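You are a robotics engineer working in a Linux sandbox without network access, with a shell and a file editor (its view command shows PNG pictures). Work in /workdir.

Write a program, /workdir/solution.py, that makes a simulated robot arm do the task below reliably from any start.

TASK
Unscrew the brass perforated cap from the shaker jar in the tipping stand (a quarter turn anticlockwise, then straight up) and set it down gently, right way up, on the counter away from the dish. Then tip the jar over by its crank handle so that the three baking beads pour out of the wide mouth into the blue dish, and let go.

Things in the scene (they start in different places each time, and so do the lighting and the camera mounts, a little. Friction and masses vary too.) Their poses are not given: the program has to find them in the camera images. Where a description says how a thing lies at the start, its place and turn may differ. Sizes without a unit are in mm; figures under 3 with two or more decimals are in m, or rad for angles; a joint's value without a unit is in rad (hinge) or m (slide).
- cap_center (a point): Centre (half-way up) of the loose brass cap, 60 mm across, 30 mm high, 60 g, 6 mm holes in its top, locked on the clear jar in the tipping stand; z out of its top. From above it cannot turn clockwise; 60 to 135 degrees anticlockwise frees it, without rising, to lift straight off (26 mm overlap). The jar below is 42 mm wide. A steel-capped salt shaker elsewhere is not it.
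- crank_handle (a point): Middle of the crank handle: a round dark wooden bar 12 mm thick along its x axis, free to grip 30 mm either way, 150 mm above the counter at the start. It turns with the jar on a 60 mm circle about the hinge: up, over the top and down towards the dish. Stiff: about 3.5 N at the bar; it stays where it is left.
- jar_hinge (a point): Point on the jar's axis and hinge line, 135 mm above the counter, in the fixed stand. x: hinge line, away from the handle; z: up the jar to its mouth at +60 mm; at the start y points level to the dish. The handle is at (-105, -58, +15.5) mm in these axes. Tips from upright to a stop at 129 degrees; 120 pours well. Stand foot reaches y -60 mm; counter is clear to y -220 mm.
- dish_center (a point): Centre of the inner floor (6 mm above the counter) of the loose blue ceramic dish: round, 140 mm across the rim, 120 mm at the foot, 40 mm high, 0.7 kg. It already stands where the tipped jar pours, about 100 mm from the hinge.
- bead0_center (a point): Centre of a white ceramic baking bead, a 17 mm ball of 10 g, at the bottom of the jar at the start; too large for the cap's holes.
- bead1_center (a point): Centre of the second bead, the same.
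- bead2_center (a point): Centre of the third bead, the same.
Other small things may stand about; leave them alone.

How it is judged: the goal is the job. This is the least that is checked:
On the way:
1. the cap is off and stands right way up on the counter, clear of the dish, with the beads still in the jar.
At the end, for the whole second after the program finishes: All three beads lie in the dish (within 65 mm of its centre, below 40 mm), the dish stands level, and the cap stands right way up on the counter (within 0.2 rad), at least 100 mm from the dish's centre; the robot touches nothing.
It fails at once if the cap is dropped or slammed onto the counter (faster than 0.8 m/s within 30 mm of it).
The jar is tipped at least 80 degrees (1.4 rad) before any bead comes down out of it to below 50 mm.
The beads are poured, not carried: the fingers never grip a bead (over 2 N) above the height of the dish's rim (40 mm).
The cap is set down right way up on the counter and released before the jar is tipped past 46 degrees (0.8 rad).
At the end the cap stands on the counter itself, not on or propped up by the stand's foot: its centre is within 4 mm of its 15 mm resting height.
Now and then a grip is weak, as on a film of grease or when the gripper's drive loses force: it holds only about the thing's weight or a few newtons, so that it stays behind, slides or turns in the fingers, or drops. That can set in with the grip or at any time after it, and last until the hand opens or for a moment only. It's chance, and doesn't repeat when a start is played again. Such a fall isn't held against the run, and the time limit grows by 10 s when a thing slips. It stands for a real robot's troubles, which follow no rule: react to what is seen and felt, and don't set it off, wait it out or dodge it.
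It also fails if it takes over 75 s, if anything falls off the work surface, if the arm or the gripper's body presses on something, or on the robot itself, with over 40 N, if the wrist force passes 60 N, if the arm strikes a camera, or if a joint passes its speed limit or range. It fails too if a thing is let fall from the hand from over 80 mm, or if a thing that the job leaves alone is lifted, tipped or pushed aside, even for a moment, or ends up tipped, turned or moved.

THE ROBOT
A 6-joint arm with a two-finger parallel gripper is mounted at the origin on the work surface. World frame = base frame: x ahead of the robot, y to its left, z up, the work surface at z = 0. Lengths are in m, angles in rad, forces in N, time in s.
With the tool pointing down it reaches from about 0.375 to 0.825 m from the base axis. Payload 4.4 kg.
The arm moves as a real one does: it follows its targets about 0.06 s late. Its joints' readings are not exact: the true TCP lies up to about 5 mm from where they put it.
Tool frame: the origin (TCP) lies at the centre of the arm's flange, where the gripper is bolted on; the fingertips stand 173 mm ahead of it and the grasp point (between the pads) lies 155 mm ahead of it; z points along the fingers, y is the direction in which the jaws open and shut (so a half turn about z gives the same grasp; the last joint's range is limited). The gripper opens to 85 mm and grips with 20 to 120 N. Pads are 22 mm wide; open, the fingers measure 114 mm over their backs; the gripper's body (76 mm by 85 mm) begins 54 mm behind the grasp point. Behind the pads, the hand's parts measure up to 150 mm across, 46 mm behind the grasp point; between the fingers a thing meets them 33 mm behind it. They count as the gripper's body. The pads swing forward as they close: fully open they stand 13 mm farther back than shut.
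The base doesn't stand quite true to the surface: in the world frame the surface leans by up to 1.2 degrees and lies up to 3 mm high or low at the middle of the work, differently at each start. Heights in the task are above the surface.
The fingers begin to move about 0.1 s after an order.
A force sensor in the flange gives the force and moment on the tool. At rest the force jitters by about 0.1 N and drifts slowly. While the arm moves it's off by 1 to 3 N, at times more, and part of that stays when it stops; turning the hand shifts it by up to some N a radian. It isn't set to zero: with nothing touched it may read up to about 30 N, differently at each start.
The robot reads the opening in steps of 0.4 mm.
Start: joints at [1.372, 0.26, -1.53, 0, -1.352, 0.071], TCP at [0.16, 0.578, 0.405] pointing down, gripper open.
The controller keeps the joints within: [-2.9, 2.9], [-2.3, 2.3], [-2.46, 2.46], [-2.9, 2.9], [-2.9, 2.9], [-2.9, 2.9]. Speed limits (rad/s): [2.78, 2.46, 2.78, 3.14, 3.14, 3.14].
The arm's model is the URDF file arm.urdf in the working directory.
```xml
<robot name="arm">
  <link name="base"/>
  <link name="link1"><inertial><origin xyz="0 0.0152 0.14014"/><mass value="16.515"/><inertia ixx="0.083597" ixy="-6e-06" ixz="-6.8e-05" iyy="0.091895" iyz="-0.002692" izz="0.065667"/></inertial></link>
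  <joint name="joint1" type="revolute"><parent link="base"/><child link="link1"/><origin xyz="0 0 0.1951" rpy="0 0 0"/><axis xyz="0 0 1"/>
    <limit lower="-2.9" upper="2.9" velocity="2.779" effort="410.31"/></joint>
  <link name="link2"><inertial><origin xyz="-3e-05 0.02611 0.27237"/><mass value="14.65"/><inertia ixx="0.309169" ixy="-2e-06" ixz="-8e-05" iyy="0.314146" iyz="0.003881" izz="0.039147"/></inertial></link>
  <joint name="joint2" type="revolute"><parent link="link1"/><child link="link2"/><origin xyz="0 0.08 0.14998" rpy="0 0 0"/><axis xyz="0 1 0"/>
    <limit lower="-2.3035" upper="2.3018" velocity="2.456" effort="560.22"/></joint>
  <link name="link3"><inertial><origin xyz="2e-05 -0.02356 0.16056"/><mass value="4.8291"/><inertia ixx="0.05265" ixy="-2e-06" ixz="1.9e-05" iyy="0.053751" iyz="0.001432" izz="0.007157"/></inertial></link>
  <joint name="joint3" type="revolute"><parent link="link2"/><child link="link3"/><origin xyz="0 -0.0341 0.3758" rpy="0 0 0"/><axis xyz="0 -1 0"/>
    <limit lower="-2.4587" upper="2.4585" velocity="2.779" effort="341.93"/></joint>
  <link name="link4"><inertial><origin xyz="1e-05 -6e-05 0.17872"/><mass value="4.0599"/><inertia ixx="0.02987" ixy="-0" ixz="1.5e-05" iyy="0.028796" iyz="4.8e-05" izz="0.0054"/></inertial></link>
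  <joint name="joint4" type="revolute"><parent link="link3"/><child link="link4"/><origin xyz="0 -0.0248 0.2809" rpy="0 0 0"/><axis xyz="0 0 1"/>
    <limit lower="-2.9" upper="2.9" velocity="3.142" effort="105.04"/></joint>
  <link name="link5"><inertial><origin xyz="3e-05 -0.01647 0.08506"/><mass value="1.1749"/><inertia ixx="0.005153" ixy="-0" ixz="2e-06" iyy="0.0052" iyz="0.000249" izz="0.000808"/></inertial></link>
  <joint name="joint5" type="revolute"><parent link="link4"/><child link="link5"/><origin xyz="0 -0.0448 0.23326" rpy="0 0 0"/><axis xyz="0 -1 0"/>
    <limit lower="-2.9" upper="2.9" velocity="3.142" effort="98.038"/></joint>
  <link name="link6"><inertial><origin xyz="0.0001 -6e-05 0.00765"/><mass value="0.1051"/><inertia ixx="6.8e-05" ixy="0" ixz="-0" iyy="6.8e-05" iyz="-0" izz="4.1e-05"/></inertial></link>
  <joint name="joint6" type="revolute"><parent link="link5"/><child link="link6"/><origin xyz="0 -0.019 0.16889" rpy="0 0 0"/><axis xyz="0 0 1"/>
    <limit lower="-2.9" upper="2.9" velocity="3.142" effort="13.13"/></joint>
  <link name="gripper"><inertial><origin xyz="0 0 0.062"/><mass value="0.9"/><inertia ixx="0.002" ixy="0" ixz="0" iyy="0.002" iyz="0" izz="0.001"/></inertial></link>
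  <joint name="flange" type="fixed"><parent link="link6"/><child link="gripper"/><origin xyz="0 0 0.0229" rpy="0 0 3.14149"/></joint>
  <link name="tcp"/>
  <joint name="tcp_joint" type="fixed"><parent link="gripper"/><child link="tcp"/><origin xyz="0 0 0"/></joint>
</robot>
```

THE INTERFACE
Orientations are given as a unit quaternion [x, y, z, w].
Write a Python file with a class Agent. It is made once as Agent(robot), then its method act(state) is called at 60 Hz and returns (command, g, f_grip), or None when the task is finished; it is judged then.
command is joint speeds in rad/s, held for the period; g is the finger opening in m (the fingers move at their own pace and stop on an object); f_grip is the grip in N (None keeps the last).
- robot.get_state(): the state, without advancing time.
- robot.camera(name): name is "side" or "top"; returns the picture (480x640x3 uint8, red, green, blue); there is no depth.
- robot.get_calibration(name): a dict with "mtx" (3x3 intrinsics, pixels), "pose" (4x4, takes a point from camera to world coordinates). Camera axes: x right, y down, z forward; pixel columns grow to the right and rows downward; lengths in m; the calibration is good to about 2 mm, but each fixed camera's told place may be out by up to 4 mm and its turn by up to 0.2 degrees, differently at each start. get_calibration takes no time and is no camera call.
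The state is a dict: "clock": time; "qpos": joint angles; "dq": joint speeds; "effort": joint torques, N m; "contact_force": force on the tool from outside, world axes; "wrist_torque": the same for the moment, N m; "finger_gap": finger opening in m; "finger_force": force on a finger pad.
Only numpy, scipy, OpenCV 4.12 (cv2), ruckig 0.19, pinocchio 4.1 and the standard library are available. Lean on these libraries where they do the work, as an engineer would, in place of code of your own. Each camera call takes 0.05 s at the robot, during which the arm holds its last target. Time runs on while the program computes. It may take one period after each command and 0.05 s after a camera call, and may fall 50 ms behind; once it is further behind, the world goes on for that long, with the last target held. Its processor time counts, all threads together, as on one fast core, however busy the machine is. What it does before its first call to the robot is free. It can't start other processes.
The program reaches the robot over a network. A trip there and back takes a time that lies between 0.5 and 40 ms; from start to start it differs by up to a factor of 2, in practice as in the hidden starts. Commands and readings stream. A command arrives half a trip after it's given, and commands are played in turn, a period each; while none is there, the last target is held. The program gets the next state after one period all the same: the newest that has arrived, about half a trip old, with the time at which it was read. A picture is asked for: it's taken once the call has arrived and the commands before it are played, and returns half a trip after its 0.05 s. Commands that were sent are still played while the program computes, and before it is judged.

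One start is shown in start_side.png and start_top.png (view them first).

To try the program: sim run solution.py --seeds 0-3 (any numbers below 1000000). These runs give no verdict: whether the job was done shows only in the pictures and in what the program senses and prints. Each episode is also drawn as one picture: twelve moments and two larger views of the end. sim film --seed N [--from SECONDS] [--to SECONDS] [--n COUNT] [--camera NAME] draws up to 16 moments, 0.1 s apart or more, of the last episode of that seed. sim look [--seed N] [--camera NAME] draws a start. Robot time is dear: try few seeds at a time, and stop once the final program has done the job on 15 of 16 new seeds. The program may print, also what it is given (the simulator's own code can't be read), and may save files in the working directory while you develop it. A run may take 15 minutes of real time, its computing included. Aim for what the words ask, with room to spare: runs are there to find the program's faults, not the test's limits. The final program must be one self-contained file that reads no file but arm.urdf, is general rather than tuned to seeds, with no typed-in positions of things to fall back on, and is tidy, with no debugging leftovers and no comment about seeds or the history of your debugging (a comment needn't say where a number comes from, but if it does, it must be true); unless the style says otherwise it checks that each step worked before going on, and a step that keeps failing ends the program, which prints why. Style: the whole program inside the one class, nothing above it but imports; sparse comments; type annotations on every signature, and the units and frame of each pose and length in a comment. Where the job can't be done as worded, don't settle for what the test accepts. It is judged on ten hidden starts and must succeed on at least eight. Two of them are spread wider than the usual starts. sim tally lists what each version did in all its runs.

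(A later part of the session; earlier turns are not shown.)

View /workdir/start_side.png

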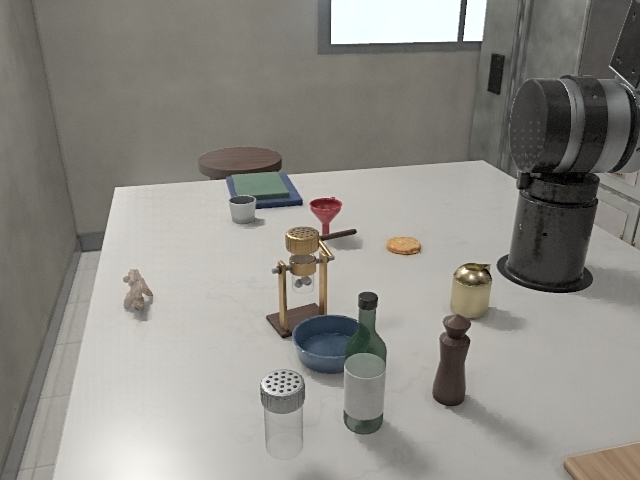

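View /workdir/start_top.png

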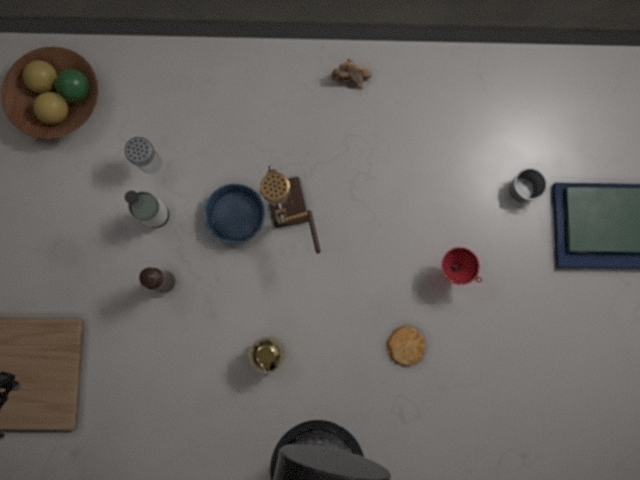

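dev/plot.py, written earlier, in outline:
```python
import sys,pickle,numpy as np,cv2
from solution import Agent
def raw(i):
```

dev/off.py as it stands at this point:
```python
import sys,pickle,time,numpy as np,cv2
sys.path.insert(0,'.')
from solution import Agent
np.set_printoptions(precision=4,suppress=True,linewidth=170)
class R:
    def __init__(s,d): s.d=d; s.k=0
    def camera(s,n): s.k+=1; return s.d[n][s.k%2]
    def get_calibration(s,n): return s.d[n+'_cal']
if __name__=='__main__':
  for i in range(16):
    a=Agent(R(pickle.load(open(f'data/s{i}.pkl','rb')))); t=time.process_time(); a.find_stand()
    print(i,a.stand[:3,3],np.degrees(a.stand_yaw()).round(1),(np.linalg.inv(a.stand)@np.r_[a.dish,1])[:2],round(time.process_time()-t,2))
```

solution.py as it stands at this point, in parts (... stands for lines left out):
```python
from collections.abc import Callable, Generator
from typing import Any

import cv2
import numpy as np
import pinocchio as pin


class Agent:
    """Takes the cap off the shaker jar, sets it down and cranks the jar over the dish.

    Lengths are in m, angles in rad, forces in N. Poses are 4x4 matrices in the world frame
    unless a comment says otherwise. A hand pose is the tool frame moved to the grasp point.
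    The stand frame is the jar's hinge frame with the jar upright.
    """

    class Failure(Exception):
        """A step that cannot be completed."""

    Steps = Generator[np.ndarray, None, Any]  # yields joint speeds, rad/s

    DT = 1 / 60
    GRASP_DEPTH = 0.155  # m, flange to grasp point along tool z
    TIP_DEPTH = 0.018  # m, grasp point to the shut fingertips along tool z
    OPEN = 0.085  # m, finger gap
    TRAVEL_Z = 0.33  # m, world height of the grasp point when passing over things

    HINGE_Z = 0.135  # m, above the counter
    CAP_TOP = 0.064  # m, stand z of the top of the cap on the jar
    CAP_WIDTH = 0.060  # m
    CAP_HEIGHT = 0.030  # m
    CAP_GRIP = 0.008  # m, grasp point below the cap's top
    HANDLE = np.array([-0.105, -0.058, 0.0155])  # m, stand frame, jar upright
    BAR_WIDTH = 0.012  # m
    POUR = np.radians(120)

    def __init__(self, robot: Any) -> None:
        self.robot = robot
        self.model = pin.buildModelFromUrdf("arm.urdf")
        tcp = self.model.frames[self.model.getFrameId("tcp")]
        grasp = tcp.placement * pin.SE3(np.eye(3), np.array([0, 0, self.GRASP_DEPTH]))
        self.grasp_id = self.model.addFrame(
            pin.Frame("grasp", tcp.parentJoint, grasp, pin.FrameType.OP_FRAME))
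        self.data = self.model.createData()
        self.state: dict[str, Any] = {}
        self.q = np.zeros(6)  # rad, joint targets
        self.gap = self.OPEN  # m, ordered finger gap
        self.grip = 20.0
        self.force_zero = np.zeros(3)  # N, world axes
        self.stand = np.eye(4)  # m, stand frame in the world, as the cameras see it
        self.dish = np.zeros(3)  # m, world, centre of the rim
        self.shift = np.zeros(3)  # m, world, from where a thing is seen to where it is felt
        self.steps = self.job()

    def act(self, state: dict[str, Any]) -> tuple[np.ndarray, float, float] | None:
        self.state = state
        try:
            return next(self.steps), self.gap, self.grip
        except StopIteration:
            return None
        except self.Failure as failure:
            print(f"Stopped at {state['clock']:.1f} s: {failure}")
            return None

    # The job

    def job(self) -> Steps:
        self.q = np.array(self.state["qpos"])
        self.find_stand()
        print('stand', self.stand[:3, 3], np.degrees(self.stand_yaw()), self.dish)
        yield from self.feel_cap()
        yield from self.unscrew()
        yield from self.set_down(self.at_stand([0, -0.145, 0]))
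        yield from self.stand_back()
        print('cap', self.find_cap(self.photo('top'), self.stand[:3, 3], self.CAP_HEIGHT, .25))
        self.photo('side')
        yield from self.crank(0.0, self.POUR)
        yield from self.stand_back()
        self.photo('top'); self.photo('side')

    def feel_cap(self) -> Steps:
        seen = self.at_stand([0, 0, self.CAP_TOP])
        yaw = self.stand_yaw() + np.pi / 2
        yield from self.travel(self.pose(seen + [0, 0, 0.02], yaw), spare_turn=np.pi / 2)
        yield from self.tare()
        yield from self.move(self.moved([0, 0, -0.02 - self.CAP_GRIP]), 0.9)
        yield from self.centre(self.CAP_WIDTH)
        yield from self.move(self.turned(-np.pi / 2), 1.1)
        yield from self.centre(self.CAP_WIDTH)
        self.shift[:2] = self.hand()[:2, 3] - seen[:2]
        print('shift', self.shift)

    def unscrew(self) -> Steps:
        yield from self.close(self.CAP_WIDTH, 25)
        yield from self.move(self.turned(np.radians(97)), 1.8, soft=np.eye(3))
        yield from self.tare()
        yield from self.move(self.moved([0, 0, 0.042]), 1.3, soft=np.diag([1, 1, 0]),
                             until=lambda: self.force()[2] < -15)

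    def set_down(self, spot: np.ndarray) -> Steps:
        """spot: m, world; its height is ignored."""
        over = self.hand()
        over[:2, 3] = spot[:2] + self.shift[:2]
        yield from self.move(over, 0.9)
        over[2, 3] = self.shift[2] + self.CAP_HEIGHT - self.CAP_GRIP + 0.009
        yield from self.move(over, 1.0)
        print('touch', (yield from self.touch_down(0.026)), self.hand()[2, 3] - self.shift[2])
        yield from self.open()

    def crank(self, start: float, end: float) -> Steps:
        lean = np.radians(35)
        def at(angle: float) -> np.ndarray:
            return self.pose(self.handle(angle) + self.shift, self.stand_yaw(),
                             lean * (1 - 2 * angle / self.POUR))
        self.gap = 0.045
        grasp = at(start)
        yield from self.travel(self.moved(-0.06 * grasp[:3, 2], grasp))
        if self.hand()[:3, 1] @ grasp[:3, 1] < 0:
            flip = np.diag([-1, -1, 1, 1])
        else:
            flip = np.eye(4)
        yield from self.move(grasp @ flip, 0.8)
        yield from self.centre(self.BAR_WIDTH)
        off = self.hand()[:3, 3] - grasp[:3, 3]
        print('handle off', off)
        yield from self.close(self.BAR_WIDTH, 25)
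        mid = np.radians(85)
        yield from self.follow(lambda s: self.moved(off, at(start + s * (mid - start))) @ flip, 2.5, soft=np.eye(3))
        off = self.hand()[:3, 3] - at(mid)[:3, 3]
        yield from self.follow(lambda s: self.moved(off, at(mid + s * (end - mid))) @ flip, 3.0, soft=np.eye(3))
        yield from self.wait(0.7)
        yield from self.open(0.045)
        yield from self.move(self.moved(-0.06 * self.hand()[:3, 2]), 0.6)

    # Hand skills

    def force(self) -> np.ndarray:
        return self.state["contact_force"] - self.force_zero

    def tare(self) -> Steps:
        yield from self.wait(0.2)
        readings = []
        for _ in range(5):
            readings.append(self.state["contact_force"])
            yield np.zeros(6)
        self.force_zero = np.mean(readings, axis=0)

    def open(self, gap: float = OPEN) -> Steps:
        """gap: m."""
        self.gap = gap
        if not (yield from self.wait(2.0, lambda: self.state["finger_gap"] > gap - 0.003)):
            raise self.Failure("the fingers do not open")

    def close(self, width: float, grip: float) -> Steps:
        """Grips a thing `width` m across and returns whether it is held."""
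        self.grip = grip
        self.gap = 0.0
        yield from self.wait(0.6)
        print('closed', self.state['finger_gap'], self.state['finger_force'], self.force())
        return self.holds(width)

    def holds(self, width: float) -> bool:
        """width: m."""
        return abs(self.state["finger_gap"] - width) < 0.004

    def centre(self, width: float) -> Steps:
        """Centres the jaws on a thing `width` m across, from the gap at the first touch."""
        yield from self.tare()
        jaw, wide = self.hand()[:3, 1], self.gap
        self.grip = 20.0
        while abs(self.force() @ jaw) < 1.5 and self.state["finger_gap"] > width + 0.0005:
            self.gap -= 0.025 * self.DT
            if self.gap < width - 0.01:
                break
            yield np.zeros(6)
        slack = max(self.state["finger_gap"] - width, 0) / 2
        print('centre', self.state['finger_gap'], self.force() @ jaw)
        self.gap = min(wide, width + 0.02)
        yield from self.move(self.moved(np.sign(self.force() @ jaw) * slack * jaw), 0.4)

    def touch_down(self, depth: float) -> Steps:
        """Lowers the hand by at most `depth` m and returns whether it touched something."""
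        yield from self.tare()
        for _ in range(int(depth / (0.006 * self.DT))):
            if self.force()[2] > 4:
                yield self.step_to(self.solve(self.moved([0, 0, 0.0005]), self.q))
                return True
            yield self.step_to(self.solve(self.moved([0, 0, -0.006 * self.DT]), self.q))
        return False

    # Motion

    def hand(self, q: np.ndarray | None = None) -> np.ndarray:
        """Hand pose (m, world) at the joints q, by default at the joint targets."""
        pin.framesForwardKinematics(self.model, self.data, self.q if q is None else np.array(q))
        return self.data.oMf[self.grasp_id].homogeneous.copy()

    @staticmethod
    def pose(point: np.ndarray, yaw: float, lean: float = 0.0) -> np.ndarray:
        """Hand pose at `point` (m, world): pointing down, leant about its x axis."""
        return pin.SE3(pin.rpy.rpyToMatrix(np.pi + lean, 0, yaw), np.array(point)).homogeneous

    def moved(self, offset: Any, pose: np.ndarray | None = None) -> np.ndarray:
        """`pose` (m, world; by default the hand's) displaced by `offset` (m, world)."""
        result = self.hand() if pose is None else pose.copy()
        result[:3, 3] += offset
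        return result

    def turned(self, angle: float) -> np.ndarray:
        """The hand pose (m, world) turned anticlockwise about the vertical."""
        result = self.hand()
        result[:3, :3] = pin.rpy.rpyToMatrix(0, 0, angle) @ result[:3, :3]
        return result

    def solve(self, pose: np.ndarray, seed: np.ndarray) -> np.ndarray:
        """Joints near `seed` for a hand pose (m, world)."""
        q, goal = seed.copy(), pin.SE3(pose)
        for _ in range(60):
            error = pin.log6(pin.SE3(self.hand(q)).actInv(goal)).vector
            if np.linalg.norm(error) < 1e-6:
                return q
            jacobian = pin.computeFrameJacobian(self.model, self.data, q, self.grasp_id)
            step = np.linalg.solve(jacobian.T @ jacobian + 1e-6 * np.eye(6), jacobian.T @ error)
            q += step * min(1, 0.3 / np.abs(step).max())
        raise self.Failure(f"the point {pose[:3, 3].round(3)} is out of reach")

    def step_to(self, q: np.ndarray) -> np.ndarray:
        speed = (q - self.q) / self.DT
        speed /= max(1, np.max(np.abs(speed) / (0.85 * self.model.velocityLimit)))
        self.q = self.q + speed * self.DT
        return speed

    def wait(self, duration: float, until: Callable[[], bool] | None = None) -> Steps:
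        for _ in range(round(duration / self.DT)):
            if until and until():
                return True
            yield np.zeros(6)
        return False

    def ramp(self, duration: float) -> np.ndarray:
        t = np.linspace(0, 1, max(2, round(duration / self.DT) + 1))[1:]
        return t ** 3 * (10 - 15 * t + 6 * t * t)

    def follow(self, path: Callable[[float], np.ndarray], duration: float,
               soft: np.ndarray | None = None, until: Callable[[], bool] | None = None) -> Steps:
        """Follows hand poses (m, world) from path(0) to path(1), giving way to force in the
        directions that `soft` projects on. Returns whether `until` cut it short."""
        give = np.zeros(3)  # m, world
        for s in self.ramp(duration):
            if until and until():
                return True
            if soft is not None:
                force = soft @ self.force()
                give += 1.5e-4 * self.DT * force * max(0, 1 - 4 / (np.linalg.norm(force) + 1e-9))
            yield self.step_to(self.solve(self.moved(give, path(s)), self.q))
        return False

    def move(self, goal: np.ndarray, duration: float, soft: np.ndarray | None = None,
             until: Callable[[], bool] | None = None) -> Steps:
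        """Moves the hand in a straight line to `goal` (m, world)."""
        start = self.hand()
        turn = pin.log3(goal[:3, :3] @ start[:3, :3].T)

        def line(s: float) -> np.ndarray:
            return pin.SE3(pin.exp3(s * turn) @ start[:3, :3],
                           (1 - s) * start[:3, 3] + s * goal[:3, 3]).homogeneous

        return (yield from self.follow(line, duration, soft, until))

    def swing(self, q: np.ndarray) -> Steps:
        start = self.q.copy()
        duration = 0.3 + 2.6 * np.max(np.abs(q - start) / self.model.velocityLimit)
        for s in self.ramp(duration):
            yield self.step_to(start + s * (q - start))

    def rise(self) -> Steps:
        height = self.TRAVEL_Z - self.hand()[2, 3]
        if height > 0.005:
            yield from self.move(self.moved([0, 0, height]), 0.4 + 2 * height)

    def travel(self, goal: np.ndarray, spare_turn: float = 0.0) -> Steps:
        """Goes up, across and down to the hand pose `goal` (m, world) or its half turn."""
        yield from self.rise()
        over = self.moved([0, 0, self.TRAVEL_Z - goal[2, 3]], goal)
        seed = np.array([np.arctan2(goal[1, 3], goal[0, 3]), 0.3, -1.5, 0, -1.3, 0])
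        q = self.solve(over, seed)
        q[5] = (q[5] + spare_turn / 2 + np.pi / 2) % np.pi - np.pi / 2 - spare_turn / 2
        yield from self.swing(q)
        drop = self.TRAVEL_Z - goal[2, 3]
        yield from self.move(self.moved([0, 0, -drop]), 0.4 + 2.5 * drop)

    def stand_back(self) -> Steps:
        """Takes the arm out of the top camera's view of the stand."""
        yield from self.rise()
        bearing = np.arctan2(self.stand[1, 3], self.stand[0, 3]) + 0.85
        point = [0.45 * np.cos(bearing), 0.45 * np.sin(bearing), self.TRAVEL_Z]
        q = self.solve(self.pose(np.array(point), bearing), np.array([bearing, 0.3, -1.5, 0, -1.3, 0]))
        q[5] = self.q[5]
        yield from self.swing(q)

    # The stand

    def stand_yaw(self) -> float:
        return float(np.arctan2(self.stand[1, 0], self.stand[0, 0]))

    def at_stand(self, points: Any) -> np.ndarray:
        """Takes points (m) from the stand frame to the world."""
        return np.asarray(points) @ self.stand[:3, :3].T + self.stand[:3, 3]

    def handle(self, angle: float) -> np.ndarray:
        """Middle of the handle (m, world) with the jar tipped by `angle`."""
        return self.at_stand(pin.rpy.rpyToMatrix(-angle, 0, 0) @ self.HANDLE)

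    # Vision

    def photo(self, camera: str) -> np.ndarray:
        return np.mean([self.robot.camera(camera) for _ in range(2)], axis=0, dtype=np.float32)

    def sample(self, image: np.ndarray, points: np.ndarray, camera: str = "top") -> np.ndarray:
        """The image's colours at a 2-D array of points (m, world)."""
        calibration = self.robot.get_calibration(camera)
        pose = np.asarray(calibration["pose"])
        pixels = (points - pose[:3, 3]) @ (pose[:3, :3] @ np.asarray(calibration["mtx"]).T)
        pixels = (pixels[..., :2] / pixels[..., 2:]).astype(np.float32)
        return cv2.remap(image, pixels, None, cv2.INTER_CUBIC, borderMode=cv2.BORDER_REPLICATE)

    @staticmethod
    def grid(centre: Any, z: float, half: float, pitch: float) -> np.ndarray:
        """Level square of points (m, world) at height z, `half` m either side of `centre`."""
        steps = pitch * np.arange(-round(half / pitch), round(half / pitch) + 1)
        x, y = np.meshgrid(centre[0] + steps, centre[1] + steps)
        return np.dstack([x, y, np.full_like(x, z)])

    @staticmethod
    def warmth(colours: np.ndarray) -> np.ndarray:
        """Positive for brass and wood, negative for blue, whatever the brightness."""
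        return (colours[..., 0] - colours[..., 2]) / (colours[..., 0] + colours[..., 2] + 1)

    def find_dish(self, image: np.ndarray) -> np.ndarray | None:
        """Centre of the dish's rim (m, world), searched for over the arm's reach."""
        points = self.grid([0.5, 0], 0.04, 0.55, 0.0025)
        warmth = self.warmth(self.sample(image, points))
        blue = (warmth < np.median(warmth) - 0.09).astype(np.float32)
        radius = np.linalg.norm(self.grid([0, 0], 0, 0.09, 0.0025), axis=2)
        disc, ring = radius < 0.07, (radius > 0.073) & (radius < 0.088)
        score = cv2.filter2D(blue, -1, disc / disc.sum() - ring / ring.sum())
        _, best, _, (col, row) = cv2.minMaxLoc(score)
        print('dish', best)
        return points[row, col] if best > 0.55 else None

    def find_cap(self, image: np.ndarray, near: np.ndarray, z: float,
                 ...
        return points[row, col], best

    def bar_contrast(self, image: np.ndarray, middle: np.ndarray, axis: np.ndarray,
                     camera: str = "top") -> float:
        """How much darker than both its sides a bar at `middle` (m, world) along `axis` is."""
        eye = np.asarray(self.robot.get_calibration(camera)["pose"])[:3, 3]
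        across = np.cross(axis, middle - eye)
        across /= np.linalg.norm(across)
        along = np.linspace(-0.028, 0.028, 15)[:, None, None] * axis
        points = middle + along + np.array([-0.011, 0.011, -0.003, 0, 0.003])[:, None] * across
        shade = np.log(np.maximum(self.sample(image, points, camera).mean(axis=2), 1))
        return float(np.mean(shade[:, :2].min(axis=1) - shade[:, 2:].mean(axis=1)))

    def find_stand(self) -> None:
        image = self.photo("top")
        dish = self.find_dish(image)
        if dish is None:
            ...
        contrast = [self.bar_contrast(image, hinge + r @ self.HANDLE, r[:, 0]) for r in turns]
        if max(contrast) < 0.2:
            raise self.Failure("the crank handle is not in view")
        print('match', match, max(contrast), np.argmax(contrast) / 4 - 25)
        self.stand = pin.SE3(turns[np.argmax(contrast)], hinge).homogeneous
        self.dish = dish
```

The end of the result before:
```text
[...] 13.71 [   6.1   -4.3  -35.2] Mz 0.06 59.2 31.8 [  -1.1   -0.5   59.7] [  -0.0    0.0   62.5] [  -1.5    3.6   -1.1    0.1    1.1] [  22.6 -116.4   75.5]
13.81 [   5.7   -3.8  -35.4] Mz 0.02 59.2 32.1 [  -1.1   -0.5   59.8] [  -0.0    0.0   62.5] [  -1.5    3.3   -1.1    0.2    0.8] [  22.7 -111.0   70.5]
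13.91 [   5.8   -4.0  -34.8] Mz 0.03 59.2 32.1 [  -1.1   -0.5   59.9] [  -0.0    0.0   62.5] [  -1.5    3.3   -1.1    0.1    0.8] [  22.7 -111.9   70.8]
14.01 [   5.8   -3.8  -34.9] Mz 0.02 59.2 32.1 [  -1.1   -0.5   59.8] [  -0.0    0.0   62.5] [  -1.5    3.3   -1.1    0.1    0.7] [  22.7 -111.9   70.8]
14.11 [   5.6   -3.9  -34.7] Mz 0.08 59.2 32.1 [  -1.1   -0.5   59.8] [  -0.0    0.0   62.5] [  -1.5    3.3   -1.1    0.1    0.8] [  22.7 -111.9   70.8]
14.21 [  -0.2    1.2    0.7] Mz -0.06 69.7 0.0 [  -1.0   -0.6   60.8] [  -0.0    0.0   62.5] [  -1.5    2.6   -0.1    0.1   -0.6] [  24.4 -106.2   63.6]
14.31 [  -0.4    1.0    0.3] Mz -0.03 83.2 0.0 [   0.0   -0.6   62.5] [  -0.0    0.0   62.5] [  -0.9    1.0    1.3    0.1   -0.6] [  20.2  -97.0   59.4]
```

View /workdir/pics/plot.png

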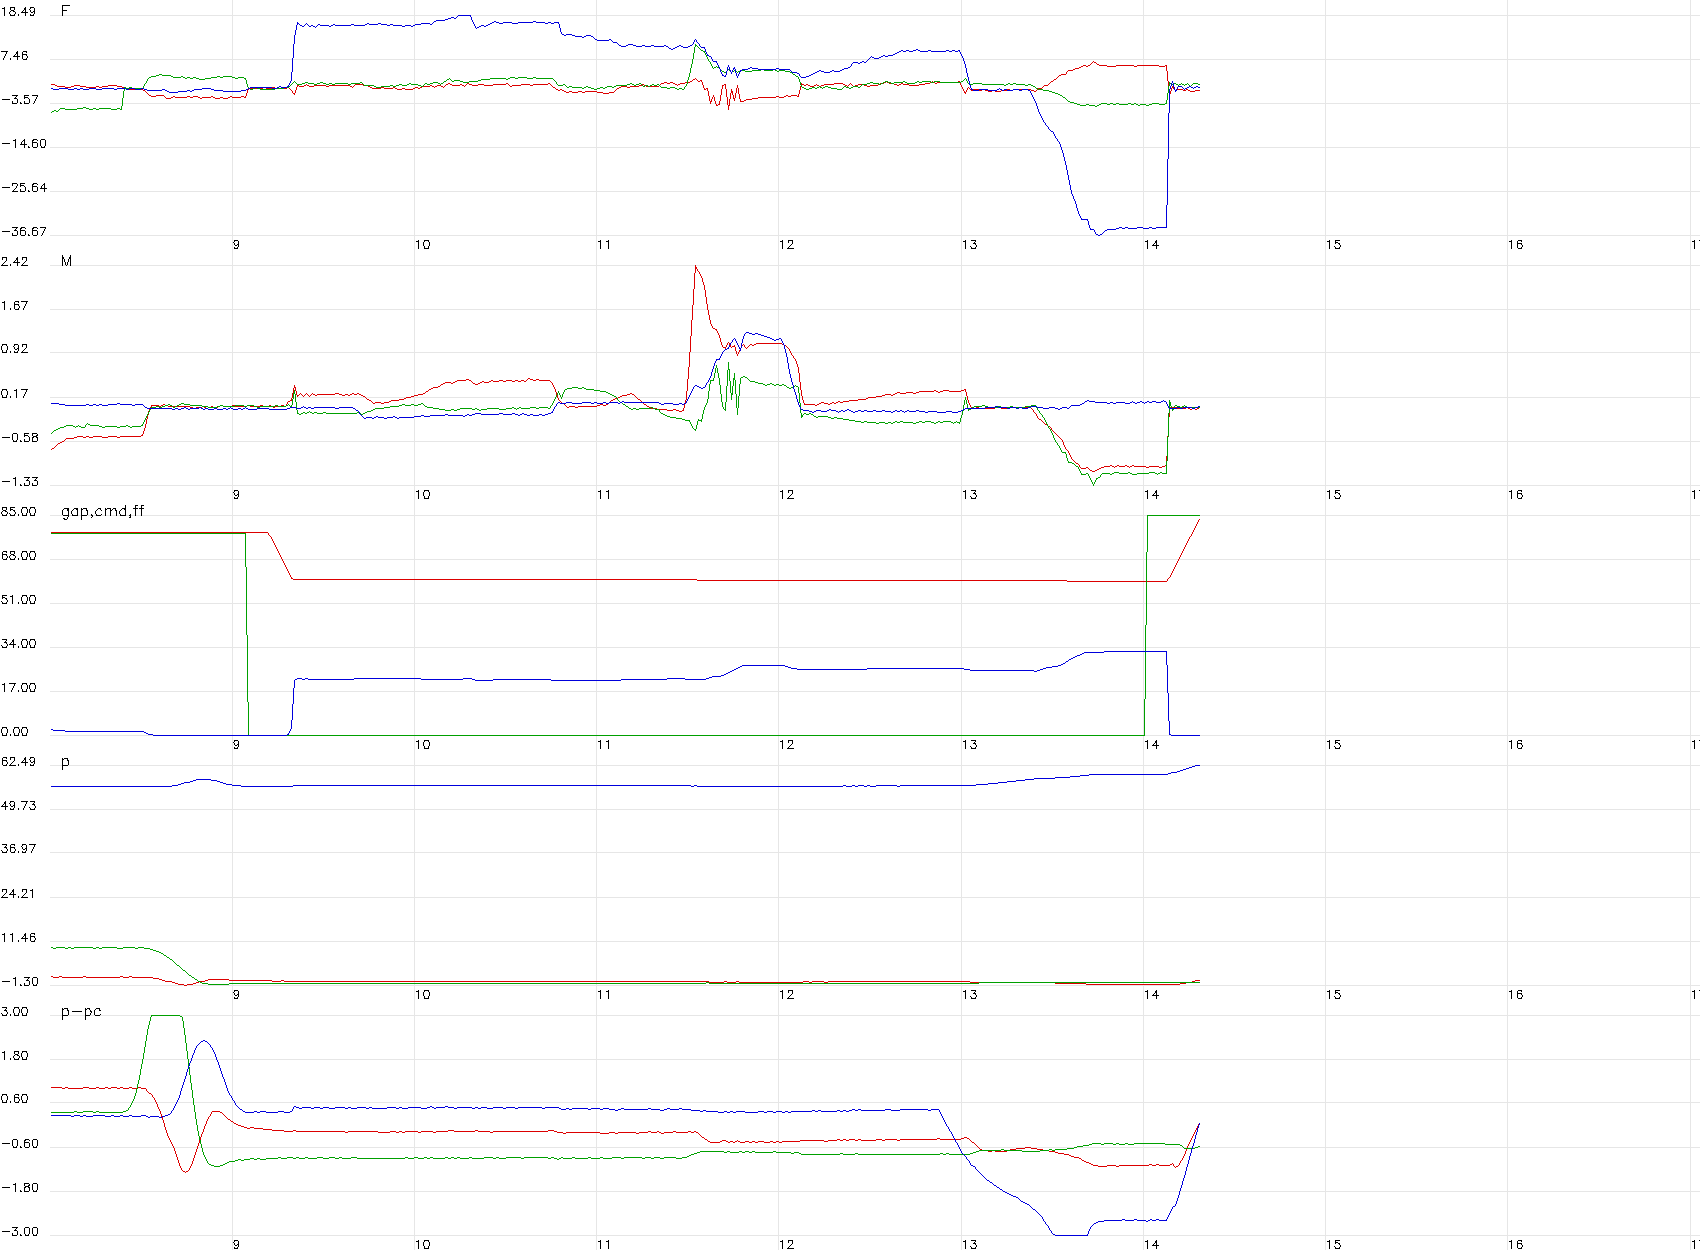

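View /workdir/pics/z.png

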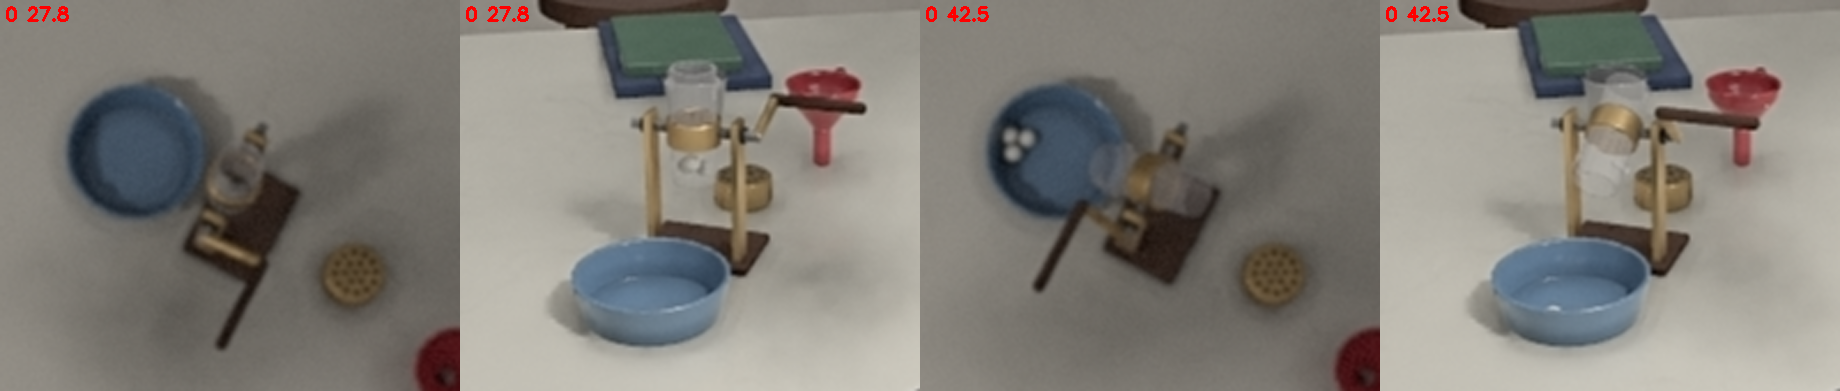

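```bash
cd /workdir; python3 - <<'E'
s=open('solution.py').read()
head='''from collections.abc import Callable, Generator
from typing import Any

import cv2
import numpy as np
import pinocchio as pin


class Agent:
    """Takes the cap off the shaker jar, sets it down and cranks the jar over the dish.

    Lengths are in m, angles in rad, forces in N, times in s. Poses are 4x4 matrices.
    A hand pose is the tool frame moved to the grasp point. The stand frame is the jar's
    hinge frame with the jar upright.
    """

    class Failure(Exception):
        """A step that cannot be completed."""

    Steps = Generator[np.ndarray, None, Any]  # yields joint speeds, rad/s

    DT = 1 / 60
    GRASP_DEPTH = 0.155  # m, flange to grasp point along tool z
    OPEN = 0.085  # m, finger gap
    GRIP = 22.0
    TRAVEL_Z = 0.33  # m, world height of the grasp point when passing over things
    LEVEL = np.diag([1.0, 1.0, 0.0])  # projects on the world's xy plane

    HINGE_Z = 0.135  # m, above the counter
    CAP_TOP = 0.064  # m, stand z of the top of the cap on the jar
    CAP_WIDTH = 0.060  # m
    CAP_HEIGHT = 0.030  # m
    CAP_GRIP = 0.008  # m, grasp point below the cap's top
    HANDLE = np.array([-0.105, -0.058, 0.0155])  # m, stand frame, jar upright
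    BAR_WIDTH = 0.012  # m
    UNSCREW = np.radians(95)
    POUR = np.radians(120)

    def __init__(self, robot: Any) -> None:
        self.robot = robot
        self.model = pin.buildModelFromUrdf("arm.urdf")
        tcp = self.model.frames[self.model.getFrameId("tcp")]
        grasp = tcp.placement * pin.SE3(np.eye(3), np.array([0, 0, self.GRASP_DEPTH]))
        self.grasp_id = self.model.addFrame(
            pin.Frame("grasp", tcp.parentJoint, grasp, pin.FrameType.OP_FRAME))
        self.data = self.model.createData()
        self.state: dict[str, Any] = {}
        self.q = np.zeros(6)  # rad, joint targets
        self.gap = self.OPEN  # m, ordered finger gap
        self.force_zero = np.zeros(3)  # N, tool axes
        self.moment_zero = np.zeros(3)  # N m, tool axes
        self.stand = np.eye(4)  # m, stand frame in the world, as seen
        self.dish = np.zeros(3)  # m, world, centre of the rim, as seen
        self.shift = np.zeros(3)  # m, world, from where a thing is seen to where it is felt
        self.cap_turned = False
        self.tip = 0.0  # rad, how far the jar is tipped
        self.steps = self.job()

    def act(self, state: dict[str, Any]) -> tuple[np.ndarray, float, float] | None:
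        self.state = state
        try:
            return next(self.steps), self.gap, self.GRIP
        except StopIteration:
            return None
        except self.Failure as failure:
            print(f"Stopped at {state['clock']:.1f} s: {failure}.")
            return None

    def report(self, event: str) -> None:
        print(f"{self.state['clock']:.1f} s: {event}.")

    def job(self) -> Steps:
        self.q = np.array(self.state["qpos"])
        self.find_stand()
        yield from self.remove_cap()
        yield from self.pour()

    # The cap

    def remove_cap(self) -> Steps:
        cap, on_jar = self.at_stand([0, 0, self.CAP_TOP]), True  # m, world, the cap's top
        for _ in range(4):
            if (yield from (self.take_off_cap(cap) if on_jar else self.pick_up_cap(cap))):
                yield from self.set_down_cap()
            yield from self.stand_back()
            cap, on_jar = self.locate_cap()
            if not on_jar and self.stands_clear(cap):
                self.report("the cap stands on the counter")
                return
            self.report(f"the cap is {'still on the jar' if on_jar else 'not clear of the stand'}")
        raise self.Failure("the cap could not be set down")

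    def stands_clear(self, cap: np.ndarray) -> bool:
        """Whether a cap at `cap` (m, world) is away from the dish and the stand's foot."""
        x, y, _ = self.in_stand(cap)
        from_foot = np.hypot(max(abs(x) - 0.06, 0), max(-0.06 - y, y - 0.02, 0))  # m
        return from_foot > 0.033 and np.linalg.norm((cap - self.dish)[:2]) > 0.105

    def take_off_cap(self, cap: np.ndarray) -> Steps:
        """Returns whether the cap, whose top is at `cap` (m, world), is now held above the jar."""
        grasp = cap - [0, 0, self.CAP_GRIP]
        yield from self.straddle_cap(self.pose(grasp + self.shift, self.stand_yaw() + np.pi / 2))
        if not self.cap_turned:
            yield from self.centre(self.CAP_WIDTH)
            yield from self.move(self.turned(-np.pi / 2), 1.3, soft=self.LEVEL)
            yield from self.centre(self.CAP_WIDTH)
            self.shift[:2] = self.hand()[:2, 3] - grasp[:2]
            print('DBG shift', self.shift)
        seat = self.hand()
        for _ in range(5):
            yield from self.tare()
            if ((yield from self.close(self.CAP_WIDTH)) and (yield from self.unscrew())
                    and (yield from self.ease_cap_up())):
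                # High enough to clear the jar with a cap that has slid to the fingertips.
                yield from self.move(self.moved([0, 0, 0.052]), 1.1, soft=self.LEVEL)
                return self.holds(self.CAP_WIDTH)
            self.report("the grip on the cap failed or it is still locked; gripping again")
            yield from self.open()
            middle = self.q.copy()
            middle[5] = 0
            yield from self.swing(middle)
            yield from self.move(self.moved(seat[:3, 3] - self.hand()[:3, 3]), 0.4)
        raise self.Failure("the cap does not come off the jar")

    def straddle_cap(self, grasp: np.ndarray) -> Steps:
        """Lowers the open fingers round the cap to the hand pose `grasp` (m, world)."""
        self.gap = self.OPEN
        approach = grasp[:3, 2]
        yield from self.travel(self.moved(-0.028 * approach, grasp))
        for _ in range(3):
            above = self.hand()
            yield from self.tare()
            if not (yield from self.creep(0.022 * approach, lambda: self.force() @ approach < -4)):
                yield from self.move(self.moved(0.028 * approach, above), 0.3)
                return
            aside = 0.007 * np.sign(self.side_force()) * above[:3, 1]
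            self.report("a finger met the cap's top; moving aside")
            yield from self.move(above, 0.4)
            yield from self.move(self.moved(aside), 0.4)
        raise self.Failure("the fingers do not go round the cap")

    def unscrew(self) -> Steps:
        """Turns the held cap a quarter turn from its stop; returns whether the grip lasted."""
        if self.cap_turned:
            # After a slip the cap's angle is unknown, so it is wound back to its stop first.
            yield from self.move(self.turned(-2.1), 2.2, soft=self.LEVEL,
                                 until=lambda: self.moment()[2] < -0.4 or self.slipping())
            print('DBG rewound', self.q[5], self.moment())
        self.cap_turned = True
        return not (yield from self.move(self.turned(self.UNSCREW), 1.7, soft=self.LEVEL,
                                         until=self.slipping))

    def ease_cap_up(self) -> Steps:
        """Returns whether the held cap rises freely."""
        return not (yield from self.creep(np.array([0, 0, 0.011]),
                                          lambda: self.force()[2] < -16 or self.slipping()))

    def pick_up_cap(self, cap: np.ndarray) -> Steps:
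        """Returns whether a fallen cap, whose top is at `cap` (m, world), is now held."""
        if self.in_stand(cap)[1] > -0.025:
            raise self.Failure("the cap has fallen where the fingers cannot get round it")
        # The hand leans away from the stand, with its jaws along the hinge line.
        grasp = self.pose(cap + self.shift, self.stand_yaw(), 0.6)
        grasp[:3, :3] = grasp[:3, :3] @ pin.rpy.rpyToMatrix(0, 0, np.pi / 2)
        yield from self.straddle_cap(grasp)
        yield from self.centre(self.CAP_WIDTH)
        for _ in range(3):
            if (yield from self.close(self.CAP_WIDTH)):
                yield from self.move(self.moved([0, 0, 0.03]), 0.7)
                return self.holds(self.CAP_WIDTH)
            yield from self.open()
        return False

    def set_down_cap(self) -> Steps:
        """Stands the held cap behind the stand and lets go, unless it is lost on the way."""
        def lost() -> bool:
            return not self.holds(self.CAP_WIDTH)

        # The jaws end up along the hinge line, which keeps the hand clear of the crank.
        jaw = self.in_stand(self.stand[:3, 3] + self.hand()[:3, 1])
        over = self.turned(-np.arctan(jaw[1] / jaw[0]))
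        for behind in (0.145, 0.12):  # m, along stand -y
            over[:2, 3] = (self.at_stand([0, -behind, 0]) + self.shift)[:2]
            if self.reachable(over):
                break
        # The slow part starts high enough for a cap that has slid to the fingertips.
        low = over.copy()
        low[2, 3] = self.CAP_HEIGHT - self.CAP_GRIP + 0.028
        if not ((yield from self.move(over, 1.0, until=lost))
                or (yield from self.move(low, 1.0, until=lost))):
            yield from self.tare()
            landed = yield from self.creep(np.array([0, 0, -0.042]), lambda: self.force()[2] > 3)
            print('DBG touch', landed, self.hand()[2, 3] - .022)
            if not landed and not lost():
                raise self.Failure("the counter is not felt under the cap")
        if lost():
            self.report("the cap slipped out of the fingers")
        yield from self.open()
        yield from self.move(self.moved([0, 0, 0.03]), 0.5)

    # The crank

    def pour(self) -> Steps:
        goal = self.POUR
        self.tip = self.find_tip(self.photo())
        print('DBG tip', np.degrees(self.tip))
        if self.tip < 0.25:  # near upright the top camera cannot resolve the angle
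            self.tip = 0.0
        for _ in range(3):
            yield from self.crank(goal)
            yield from self.stand_back()
            image = self.photo()
            self.tip, beads = self.find_tip(image), self.count_beads(image)
            self.report(f"the jar is tipped {np.degrees(self.tip):.0f} degrees; "
                        f"{beads} beads lie in the dish")
            if beads >= 3 and self.tip > np.pi / 2:
                return
            if self.tip > self.POUR - 0.1:
                if goal > self.POUR:
                    break
                goal = self.POUR + 0.1
        raise self.Failure("not all the beads are seen in the dish")

    def crank_pose(self, tip: float, lean: float) -> np.ndarray:
        """Hand pose (m, world) on the handle. The hand leans from `lean` to `-lean` during the
        pour, so that a pad pushes the bar and friction is hardly needed."""
        return self.pose(self.handle(tip) + self.shift, self.stand_yaw(),
                         lean * (1 - 2 * tip / self.POUR))

    def crank(self, goal: float) -> Steps:
        """Grips the handle, turns it until the jar is tipped by `goal`, and lets go."""
        for lean in (0.6, 0.45, 0.3, 0.15, 0.0):
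            if all(self.reachable(self.crank_pose(tip, lean)) for tip in np.linspace(0, goal, 5)):
                break
        print('DBG lean', lean)
        self.gap = 0.05
        grasp = self.crank_pose(self.tip, lean)
        yield from self.travel(self.moved(-0.045 * grasp[:3, 2], grasp))
        yield from self.move(self.nearest(grasp), 0.8)
        for _ in range(4):
            if not (yield from self.centre(self.BAR_WIDTH)):
                break
            if (yield from self.close(self.BAR_WIDTH)) and (yield from self.turn_crank(goal, lean)):
                yield from self.wait(0.5)
                break
            self.report("the grip on the handle failed; gripping again")
            yield from self.open(0.04)
        yield from self.open(0.05)
        yield from self.move(self.moved(-0.045 * self.hand()[:3, 2]), 0.6)

    def turn_crank(self, goal: float, lean: float) -> Steps:
        """Returns whether the held handle got to `goal` or to the jar's stop."""
        start = self.tip
        offset = self.hand()[:3, 3] - self.crank_pose(start, lean)[:3, 3]  # m, world
        print('DBG handle off', offset)

        def arc(s: float) -> np.ndarray:
            self.tip = start + s * (goal - start)
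            return self.nearest(self.moved(offset, self.crank_pose(self.tip, lean)))

        def failed() -> bool:
            return self.slipping() or not self.holds(self.BAR_WIDTH)

        def at_stop() -> bool:
            ahead = self.handle(self.tip + 0.01) - self.handle(self.tip)
            return self.tip > 1.8 and self.force() @ ahead / np.linalg.norm(ahead) < -22

        yield from self.follow(arc, 1.3 + 2 * abs(goal - start), soft=np.eye(3),
                               until=lambda: failed() or at_stop())
        return not failed()

    # Touch and grip

    def force(self) -> np.ndarray:
        """Force on the hand since the last tare (N, world axes)."""
        return self.state["contact_force"] - self.hand()[:3, :3] @ self.force_zero

    def moment(self) -> np.ndarray:
        """Moment on the hand since the last tare (N m, tool axes)."""
        return self.state["wrist_torque"] @ self.hand()[:3, :3] - self.moment_zero

    def side_force(self) -> float:
        """Force on the fingers along tool y, from the moment, which shows it more clearly."""
        return -self.moment()[0] / self.GRASP_DEPTH

    def tare(self) -> Steps:
        yield from self.wait(0.2)
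        readings = []
        for _ in range(5):
            readings.append([self.state["contact_force"], self.state["wrist_torque"]])
            yield np.zeros(6)
        self.force_zero, self.moment_zero = np.mean(readings, axis=0) @ self.hand()[:3, :3]

    def open(self, gap: float = OPEN) -> Steps:
        """gap: m."""
        self.gap = gap
        if not (yield from self.wait(2.0, lambda: self.state["finger_gap"] > gap - 0.003)):
            raise self.Failure("the fingers do not open")

    def close(self, width: float) -> Steps:
        """Grips a thing `width` m across and returns whether it is held firmly."""
        self.gap = 0.0
        yield from self.wait(0.55)
        return self.holds(width) and not self.slipping()

    def holds(self, width: float) -> bool:
        """Whether the fingers stand on a thing `width` m across."""
        return abs(self.state["finger_gap"] - width) < 0.006

    def slipping(self) -> bool:
        """Whether the pads have pressed too weakly for the last few periods."""
        return max(self.pad_forces) < 0.4 * self.GRIP

    def centre(self, width: float) -> Steps:
        """Centres the jaws on a thing `width` m across, from the gap at the first touch.
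        Returns whether anything was felt."""
        yield from self.tare()
        wide, resting = self.gap, self.state["finger_force"]  # m, N
        first_gap, push = None, 0.0  # m, N
        while self.gap > width - 0.008:
            if self.state["finger_force"] > 0.05:
                first_gap = first_gap or self.state["finger_gap"]
                push += self.side_force()
                if abs(self.side_force()) > 0.8 or self.state["finger_force"] > resting + 1:
                    break
            self.gap -= 0.025 * self.DT
            yield np.zeros(6)
        self.gap = min(wide, width + 0.025)
        if first_gap is None:
            return False
        slack = max(first_gap - width, 0) / 2  # m
        print('DBG centre', first_gap, push)
        yield from self.move(self.moved(np.sign(push) * slack * self.hand()[:3, 1]), 0.45)
        return True

    def creep(self, offset: np.ndarray, until: Callable[[], bool]) -> Steps:
        """Moves slowly by `offset` (m, world). Backs off and returns True once `until` holds."""
        count = round(np.linalg.norm(offset) / (0.011 * self.DT))
        for _ in range(count):
            if until():
                yield self.step_to(self.solve(self.moved(-6 * offset / count), self.q))
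                return True
            yield self.step_to(self.solve(self.moved(offset / count), self.q))
        return False

'''
head=head.replace("from collections.abc","from collections import deque\nfrom collections.abc")
head=head.replace("        self.force_zero = np.zeros(3)","        self.pad_forces: deque[float] = deque(maxlen=4)\n        self.force_zero = np.zeros(3)")
head=head.replace("        self.state = state\n","        self.state = state\n        self.pad_forces.append(state[\"finger_force\"])\n")
s=head+s[s.index("    # Motion"):]
a=s.index("    def rise("); b=s.index("    # The stand")
s=s[:a]+'''    def rise(self) -> Steps:
        height = self.TRAVEL_Z - self.hand()[2, 3]  # m
        if height > 0.005:
            yield from self.move(self.moved([0, 0, height]), 0.4 + 2.7 * height)

    def travel(self, goal: np.ndarray) -> Steps:
        """Goes up, across and down to the hand pose `goal` (m, world) or its half turn."""
        yield from self.rise()
        height = self.TRAVEL_Z - goal[2, 3]  # m
        yield from self.swing(self.posture(self.moved([0, 0, height], goal)))
        yield from self.move(self.moved([0, 0, -height]), 0.4 + 3 * height)

    def stand_back(self) -> Steps:
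        """Takes the arm out of the top camera's view of the stand."""
        yield from self.rise()
        bearing = np.arctan2(self.stand[1, 3], self.stand[0, 3]) + 0.85
        point = [0.45 * np.cos(bearing), 0.45 * np.sin(bearing), self.TRAVEL_Z]  # m, world
        yield from self.swing(np.r_[self.posture(self.pose(point, bearing))[:5], self.q[5]])

'''+s[b:]
s=s.replace('''    def step_to(''','''    def posture(self, pose: np.ndarray) -> np.ndarray:
        """Elbow-up joints for a hand pose (m, world) or its half turn."""
        seed = np.array([np.arctan2(pose[1, 3], pose[0, 3]), 0.2, -1.7, 0, -1.2, 0])
        if pose[:3, 1] @ self.hand(seed)[:3, 1] < 0:
            pose = pose @ np.diag([-1, -1, 1, 1])
        q = self.solve(pose, seed)
        q[5] = (q[5] + 1.9) % np.pi - 1.9  # leaves room for a clockwise quarter turn
        return q

    def reachable(self, pose: np.ndarray) -> bool:
        """Whether elbow and wrist are neither folded nor stretched at a hand pose (m, world)."""
        try:
            q = self.posture(pose)
        except self.Failure:
            return False
        return -2.33 < q[2] < -0.35 and abs(q[3]) < 1.5 and -2.0 < q[4] < -0.4

    def step_to(''')
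s=s.replace("0.85 * self.model","0.8 * self.model").replace("def pose(point: np.ndarray","def pose(point: Any")
s=s.replace('''    def handle(''','''    def in_stand(self, point: np.ndarray) -> np.ndarray:
        """Takes a point (m) from the world to the stand frame."""
        return (point - self.stand[:3, 3]) @ self.stand[:3, :3]

    def handle(''')
s=s.replace("def handle(self, angle: float)","def handle(self, tip: float)").replace("tipped by `angle`","tipped by `tip`").replace("rpyToMatrix(-angle, 0, 0)","rpyToMatrix(-tip, 0, 0)")
s=s.replace("def photo(self, camera: str)","def photo(self)").replace("self.robot.camera(camera)",'self.robot.camera("top")').replace('self.photo("top")','self.photo()')
s=s.replace(', camera: str = "top") -> np',') -> np').replace(',\n                     camera: str = "top") -> float',') -> float').replace("get_calibration(camera)",'get_calibration("top")').replace("points, camera)","points)")
s=s.replace("        print('dish', best)\n","").replace("        print('match', match, max(contrast), np.argmax(contrast) / 4 - 25)\n","")
s+='''        print('DBG stand', hinge, np.degrees(self.stand_yaw()), match, max(contrast))

    def locate_cap(self) -> tuple[np.ndarray, bool]:
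        """Centre of the cap's top (m, world), and whether the cap is on the jar."""
        image, hinge = self.photo(), self.stand[:3, 3]
        high, high_match = self.find_cap(image, hinge, self.HINGE_Z + self.CAP_TOP, 0.06)
        low, low_match = self.find_cap(image, hinge, self.CAP_HEIGHT, 0.35)
        print('DBG cap', self.in_stand(high), high_match, self.in_stand(low), low_match)
        if max(high_match, low_match) < 0.55:
            raise self.Failure("the cap's top is not seen on the jar or on the counter")
        return (high, True) if high_match > low_match else (low, False)

    def find_tip(self, image: np.ndarray) -> float:
        """How far the jar is tipped, from where its handle is seen."""
        tips = np.radians(np.arange(0, 130))
        contrast = [self.bar_contrast(image, self.handle(tip), self.stand[:3, 0]) for tip in tips]
        print('DBG bar', max(contrast))
        if max(contrast) < 0.15:
            raise self.Failure("the crank handle is not in view")
        return float(tips[np.argmax(contrast)])

    def count_beads(self, image: np.ndarray) -> int:
        points = self.grid(self.dish, 0.0145, 0.08, 0.001)
        red = np.log(np.maximum(self.sample(image, points)[..., 0], 1))
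        spots = cv2.GaussianBlur(red, (0, 0), 3) - cv2.GaussianBlur(red, (0, 0), 7)
        peaks = spots == cv2.dilate(spots, np.ones((13, 13), np.uint8))
        inside = np.linalg.norm((points - self.dish)[..., :2], axis=2) < 0.058
        print('DBG beads', np.sort(spots[peaks & inside])[::-1][:6])
        return int(np.sum(peaks & inside & (spots > 0.2)))
'''
open('solution.py','w').write(s)
E
cat > dev/sweep.py <<'E'
import sys; sys.path.insert(0,'.'); sys.path.insert(0,'dev')
import numpy as np, pinocchio as pin, itertools
from solution import Agent
from plot import raw
from off import R
L=raw(0); a=Agent(R(L)); a.stand=L['stand']; a.dish=L['dish']
for k in (2,6):
    im=np.mean([L['ims'][k][2],L['ims'][k+1][2]],0,dtype=np.float32); print(np.degrees(a.find_tip(im)),a.count_beads(im))
for x,y,yaw in itertools.product((.46,.5,.6,.72,.76),(-.2,0,.2),(-48,0,48)):
    a.stand=pin.SE3(pin.rpy.rpyToMatrix(0,0,np.radians(yaw)),np.array([x,y,.135])).homogeneous
    ln=[l for l in (0.6, 0.45, 0.3, 0.15, 0.0) if all(a.reachable(a.crank_pose(t,l)) for t in np.linspace(0,a.POUR,5))]
    sp=[b for b in (.145,.12) if a.reachable(a.pose(a.at_stand([0,-b,.119]),0))]
    qs=np.array([a.posture(a.crank_pose(t,(ln+[0])[0])) for t in np.linspace(0,a.POUR,5)])
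    print(x,y,yaw,ln[:1],sp[:1],a.reachable(a.pose([x,y,.33],0)),qs.min(0).round(1),qs.max(0).round(1))
E
python3 dev/sweep.py
```

```text
DBG bar 1.0827277898788452
DBG beads [0.1067 0.0957 0.0947 0.0934 0.0713 0.0405]
0.0 0
DBG bar 1.0902220010757446
DBG beads [0.6003 0.4784 0.4342 0.1233 0.1218 0.11  ]
122.0 3
0.46 -0.2 -48 [0.6] [0.145] True [-0.9 -0.3 -2.3 -0.3 -1.6 -0.3] [ 0.1  0.3 -1.8  0.7 -1.2  1.1]
0.46 -0.2 0 [0.3] [0.145] True [-0.7 -0.3 -2.3 -0.3 -1.3 -0.8] [-0.   0.1 -1.9  0.2 -1.2  0.1]
0.46 -0.2 48 [0.15] [0.145] True [-0.6 -0.3 -2.2 -0.  -1.3 -1.4] [-0.5  0.3 -1.7  0.  -1.  -1.3]
0.46 0 -48 [0.0] [0.145] True [ 0.2 -0.3 -2.3 -0.  -1.2  1.1] [ 0.3 -0.1 -2.1 -0.  -1.2  1.2]
0.46 0 0 [0.6] [0.145] True [-0.5 -0.4 -2.3 -0.5 -1.4 -0.7] [ 0.7  0.  -2.1  0.5 -1.3  0.8]
0.46 0 48 [0.0] [0.145] True [-0.2 -0.3 -2.3 -0.  -1.2 -1. ] [-0.  -0.  -2.1  0.  -1.1 -0.9]
0.46 0.2 -48 [0.15] [0.145] True [ 0.7 -0.3 -2.3 -0.  -1.3 -1.6] [ 0.7  0.2 -1.7  0.  -1.  -1.6]
0.46 0.2 0 [0.6] [0.145] True [-0.1 -0.3 -2.3 -0.3 -1.6 -0.3] [ 1.   0.3 -1.8  0.6 -1.2  1.1]
0.46 0.2 48 [0.3] [0.145] True [ 0.1 -0.3 -2.3 -0.3 -1.3 -0.8] [ 0.8  0.1 -1.9  0.2 -1.1  0.1]
0.5 -0.2 -48 [0.6] [0.145] True [-0.8 -0.2 -2.2 -0.3 -1.6 -0.3] [ 0.1  0.4 -1.7  0.7 -1.1  1. ]
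0.5 -0.2 0 [0.6] [0.145] True [-0.8 -0.2 -2.3 -0.6 -1.6 -0.9] [ 0.2  0.4 -1.6  0.4 -1.1  0.5]
0.5 -0.2 48 [0.3] [0.145] True [-0.5 -0.3 -2.3 -0.1 -1.5 -1.4] [-0.4  0.5 -1.4  0.1 -0.9 -1.2]
0.5 0 -48 [0.15] [0.145] True [ 0.1 -0.3 -2.3 -0.1 -1.3  0.9] [ 0.4  0.1 -1.9  0.1 -1.   1.2]
0.5 0 0 [0.6] [0.145] True [-0.5 -0.2 -2.2 -0.5 -1.4 -0.7] [ 0.6  0.1 -2.   0.5 -1.2  0.8]
0.5 0 48 [0.15] [0.145] True [-0.2 -0.3 -2.3 -0.1 -1.3 -1.1] [ 0.1  0.2 -1.8  0.1 -1.1 -0.7]
0.5 0.2 -48 [0.3] [0.145] True [ 0.6 -0.3 -2.3 -0.  -1.5 -1.7] [ 0.7  0.5 -1.4  0.  -0.8 -1.6]
0.5 0.2 0 [0.6] [0.145] True [-0.1 -0.2 -2.2 -0.4 -1.5 -0.3] [ 0.9  0.4 -1.7  0.7 -1.1  1. ]
0.5 0.2 48 [0.45] [0.145] True [ 0.  -0.2 -2.3 -0.5 -1.5 -0.9] [ 0.8  0.3 -1.7  0.3 -1.1  0.2]
0.6 -0.2 -48 [0.6] [0.145] True [-0.6  0.  -2.  -0.3 -1.7 -0.2] [ 0.1  0.6 -1.3  0.7 -1.1  1. ]
0.6 -0.2 0 [0.6] [0.145] True [-0.7  0.1 -2.  -0.7 -1.6 -0.8] [ 0.1  0.6 -1.4  0.5 -1.1  0.5]
0.6 -0.2 48 [0.45] [0.145] True [-0.5 -0.1 -2.2 -0.3 -1.8 -1.3] [-0.3  0.9 -0.9  0.1 -0.7 -0.9]
0.6 0 -48 [0.6] [0.145] True [-0.2 -0.2 -2.3 -0.2 -1.8  0.3] [ 0.4  0.7 -1.2  0.7 -0.8  1.2]
0.6 0 0 [0.6] [0.145] True [-0.4  0.  -1.9 -0.5 -1.4 -0.6] [ 0.5  0.3 -1.7  0.6 -1.2  0.7]
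0.6 0 48 [0.45] [0.145] True [-0.3 -0.2 -2.3 -0.5 -1.6 -1.1] [ 0.2  0.7 -1.2  0.2 -0.9 -0.3]
0.6 0.2 -48 [0.45] [0.145] True [ 0.5 -0.1 -2.2 -0.1 -1.8 -1.8] [ 0.6  0.8 -0.9  0.2 -0.7  1.2]
0.6 0.2 0 [0.6] [0.145] True [-0.   0.1 -1.9 -0.4 -1.6 -0.3] [ 0.8  0.5 -1.5  0.7 -1.1  0.9]
0.6 0.2 48 [0.6] [0.145] True [-0.   0.  -2.2 -0.7 -1.7 -0.9] [ 0.7  0.7 -1.2  0.4 -1.   0.3]
0.72 -0.2 -48 [0.6] [0.145] True [-0.5  0.3 -1.8 -0.4 -1.9 -0. ] [ 0.1  1.  -0.8  0.7 -1.   0.9]
0.72 -0.2 0 [0.6] [0.145] True [-0.6  0.4 -1.7 -0.6 -1.7 -0.6] [ 0.1  0.8 -1.   0.5 -1.2  0.4]
0.72 -0.2 48 [0.3] [] True [-0.4  0.3 -1.7 -0.2 -1.8 -1.2] [-0.2  1.2 -0.4  0.1 -0.9 -1. ]
0.72 0 -48 [0.45] [0.145] True [-0.1  0.1 -1.9 -0.2 -1.8  0.5] [ 0.3  1.  -0.8  0.4 -0.8  1.1]
0.72 0 0 [0.6] [0.145] True [-0.3  0.3 -1.6 -0.6 -1.4 -0.5] [ 0.4  0.6 -1.4  0.6 -1.3  0.6]
0.72 0 48 [0.45] [0.145] True [-0.2  0.1 -2.  -0.5 -1.8 -1. ] [ 0.2  1.  -0.6  0.2 -0.8 -0.4]
0.72 0.2 -48 [0.3] [0.145] True [ 0.4  0.3 -1.8 -0.1 -1.8 -1.8] [ 0.5  1.1 -0.5  0.1 -0.9  1.2]
0.72 0.2 0 [0.6] [0.145] True [-0.   0.4 -1.5 -0.5 -1.6 -0.3] [ 0.7  0.8 -1.2  0.6 -1.2  0.7]
0.72 0.2 48 [0.6] [0.145] True [-0.   0.3 -1.9 -0.7 -1.9 -0.8] [ 0.6  1.1 -0.6  0.4 -1.   0.2]
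0.76 -0.2 -48 [0.6] [0.145] True [-0.5  0.4 -1.7 -0.4 -2.   0. ] [ 0.1  1.2 -0.4  0.7 -1.   0.9]
0.76 -0.2 0 [0.6] [0.145] True [-0.6  0.5 -1.6 -0.6 -1.7 -0.6] [ 0.1  0.9 -0.9  0.5 -1.2  0.4]
0.76 -0.2 48 [0.15] [] True [-0.4  0.5 -1.4 -0.1 -1.7 -1.2] [-0.3  1.1 -0.5  0.1 -1.1 -1.1]
0.76 0 -48 [0.45] [0.145] True [-0.   0.2 -1.8 -0.2 -1.9  0.5] [ 0.3  1.2 -0.5  0.4 -0.8  1.1]
0.76 0 0 [0.6] [0.145] True [-0.3  0.4 -1.4 -0.6 -1.5 -0.5] [ 0.4  0.7 -1.3  0.6 -1.3  0.6]
0.76 0 48 [0.3] [] True [-0.2  0.3 -1.7 -0.3 -1.7 -1. ] [ 0.1  1.  -0.7  0.2 -1.  -0.6]
0.76 0.2 -48 [0.15] [0.145] True [ 0.4  0.4 -1.5 -0.  -1.7 -1.9] [ 0.5  1.  -0.6  0.1 -1.1  1.2]
0.76 0.2 0 [0.6] [0.145] True [-0.   0.5 -1.4 -0.5 -1.6 -0.3] [ 0.6  0.9 -1.   0.6 -1.2  0.7]
0.76 0.2 48 [0.45] [] True [ 0.   0.4 -1.7 -0.5 -1.8 -0.8] [ 0.5  1.1 -0.6  0.3 -1.  -0.1]
```

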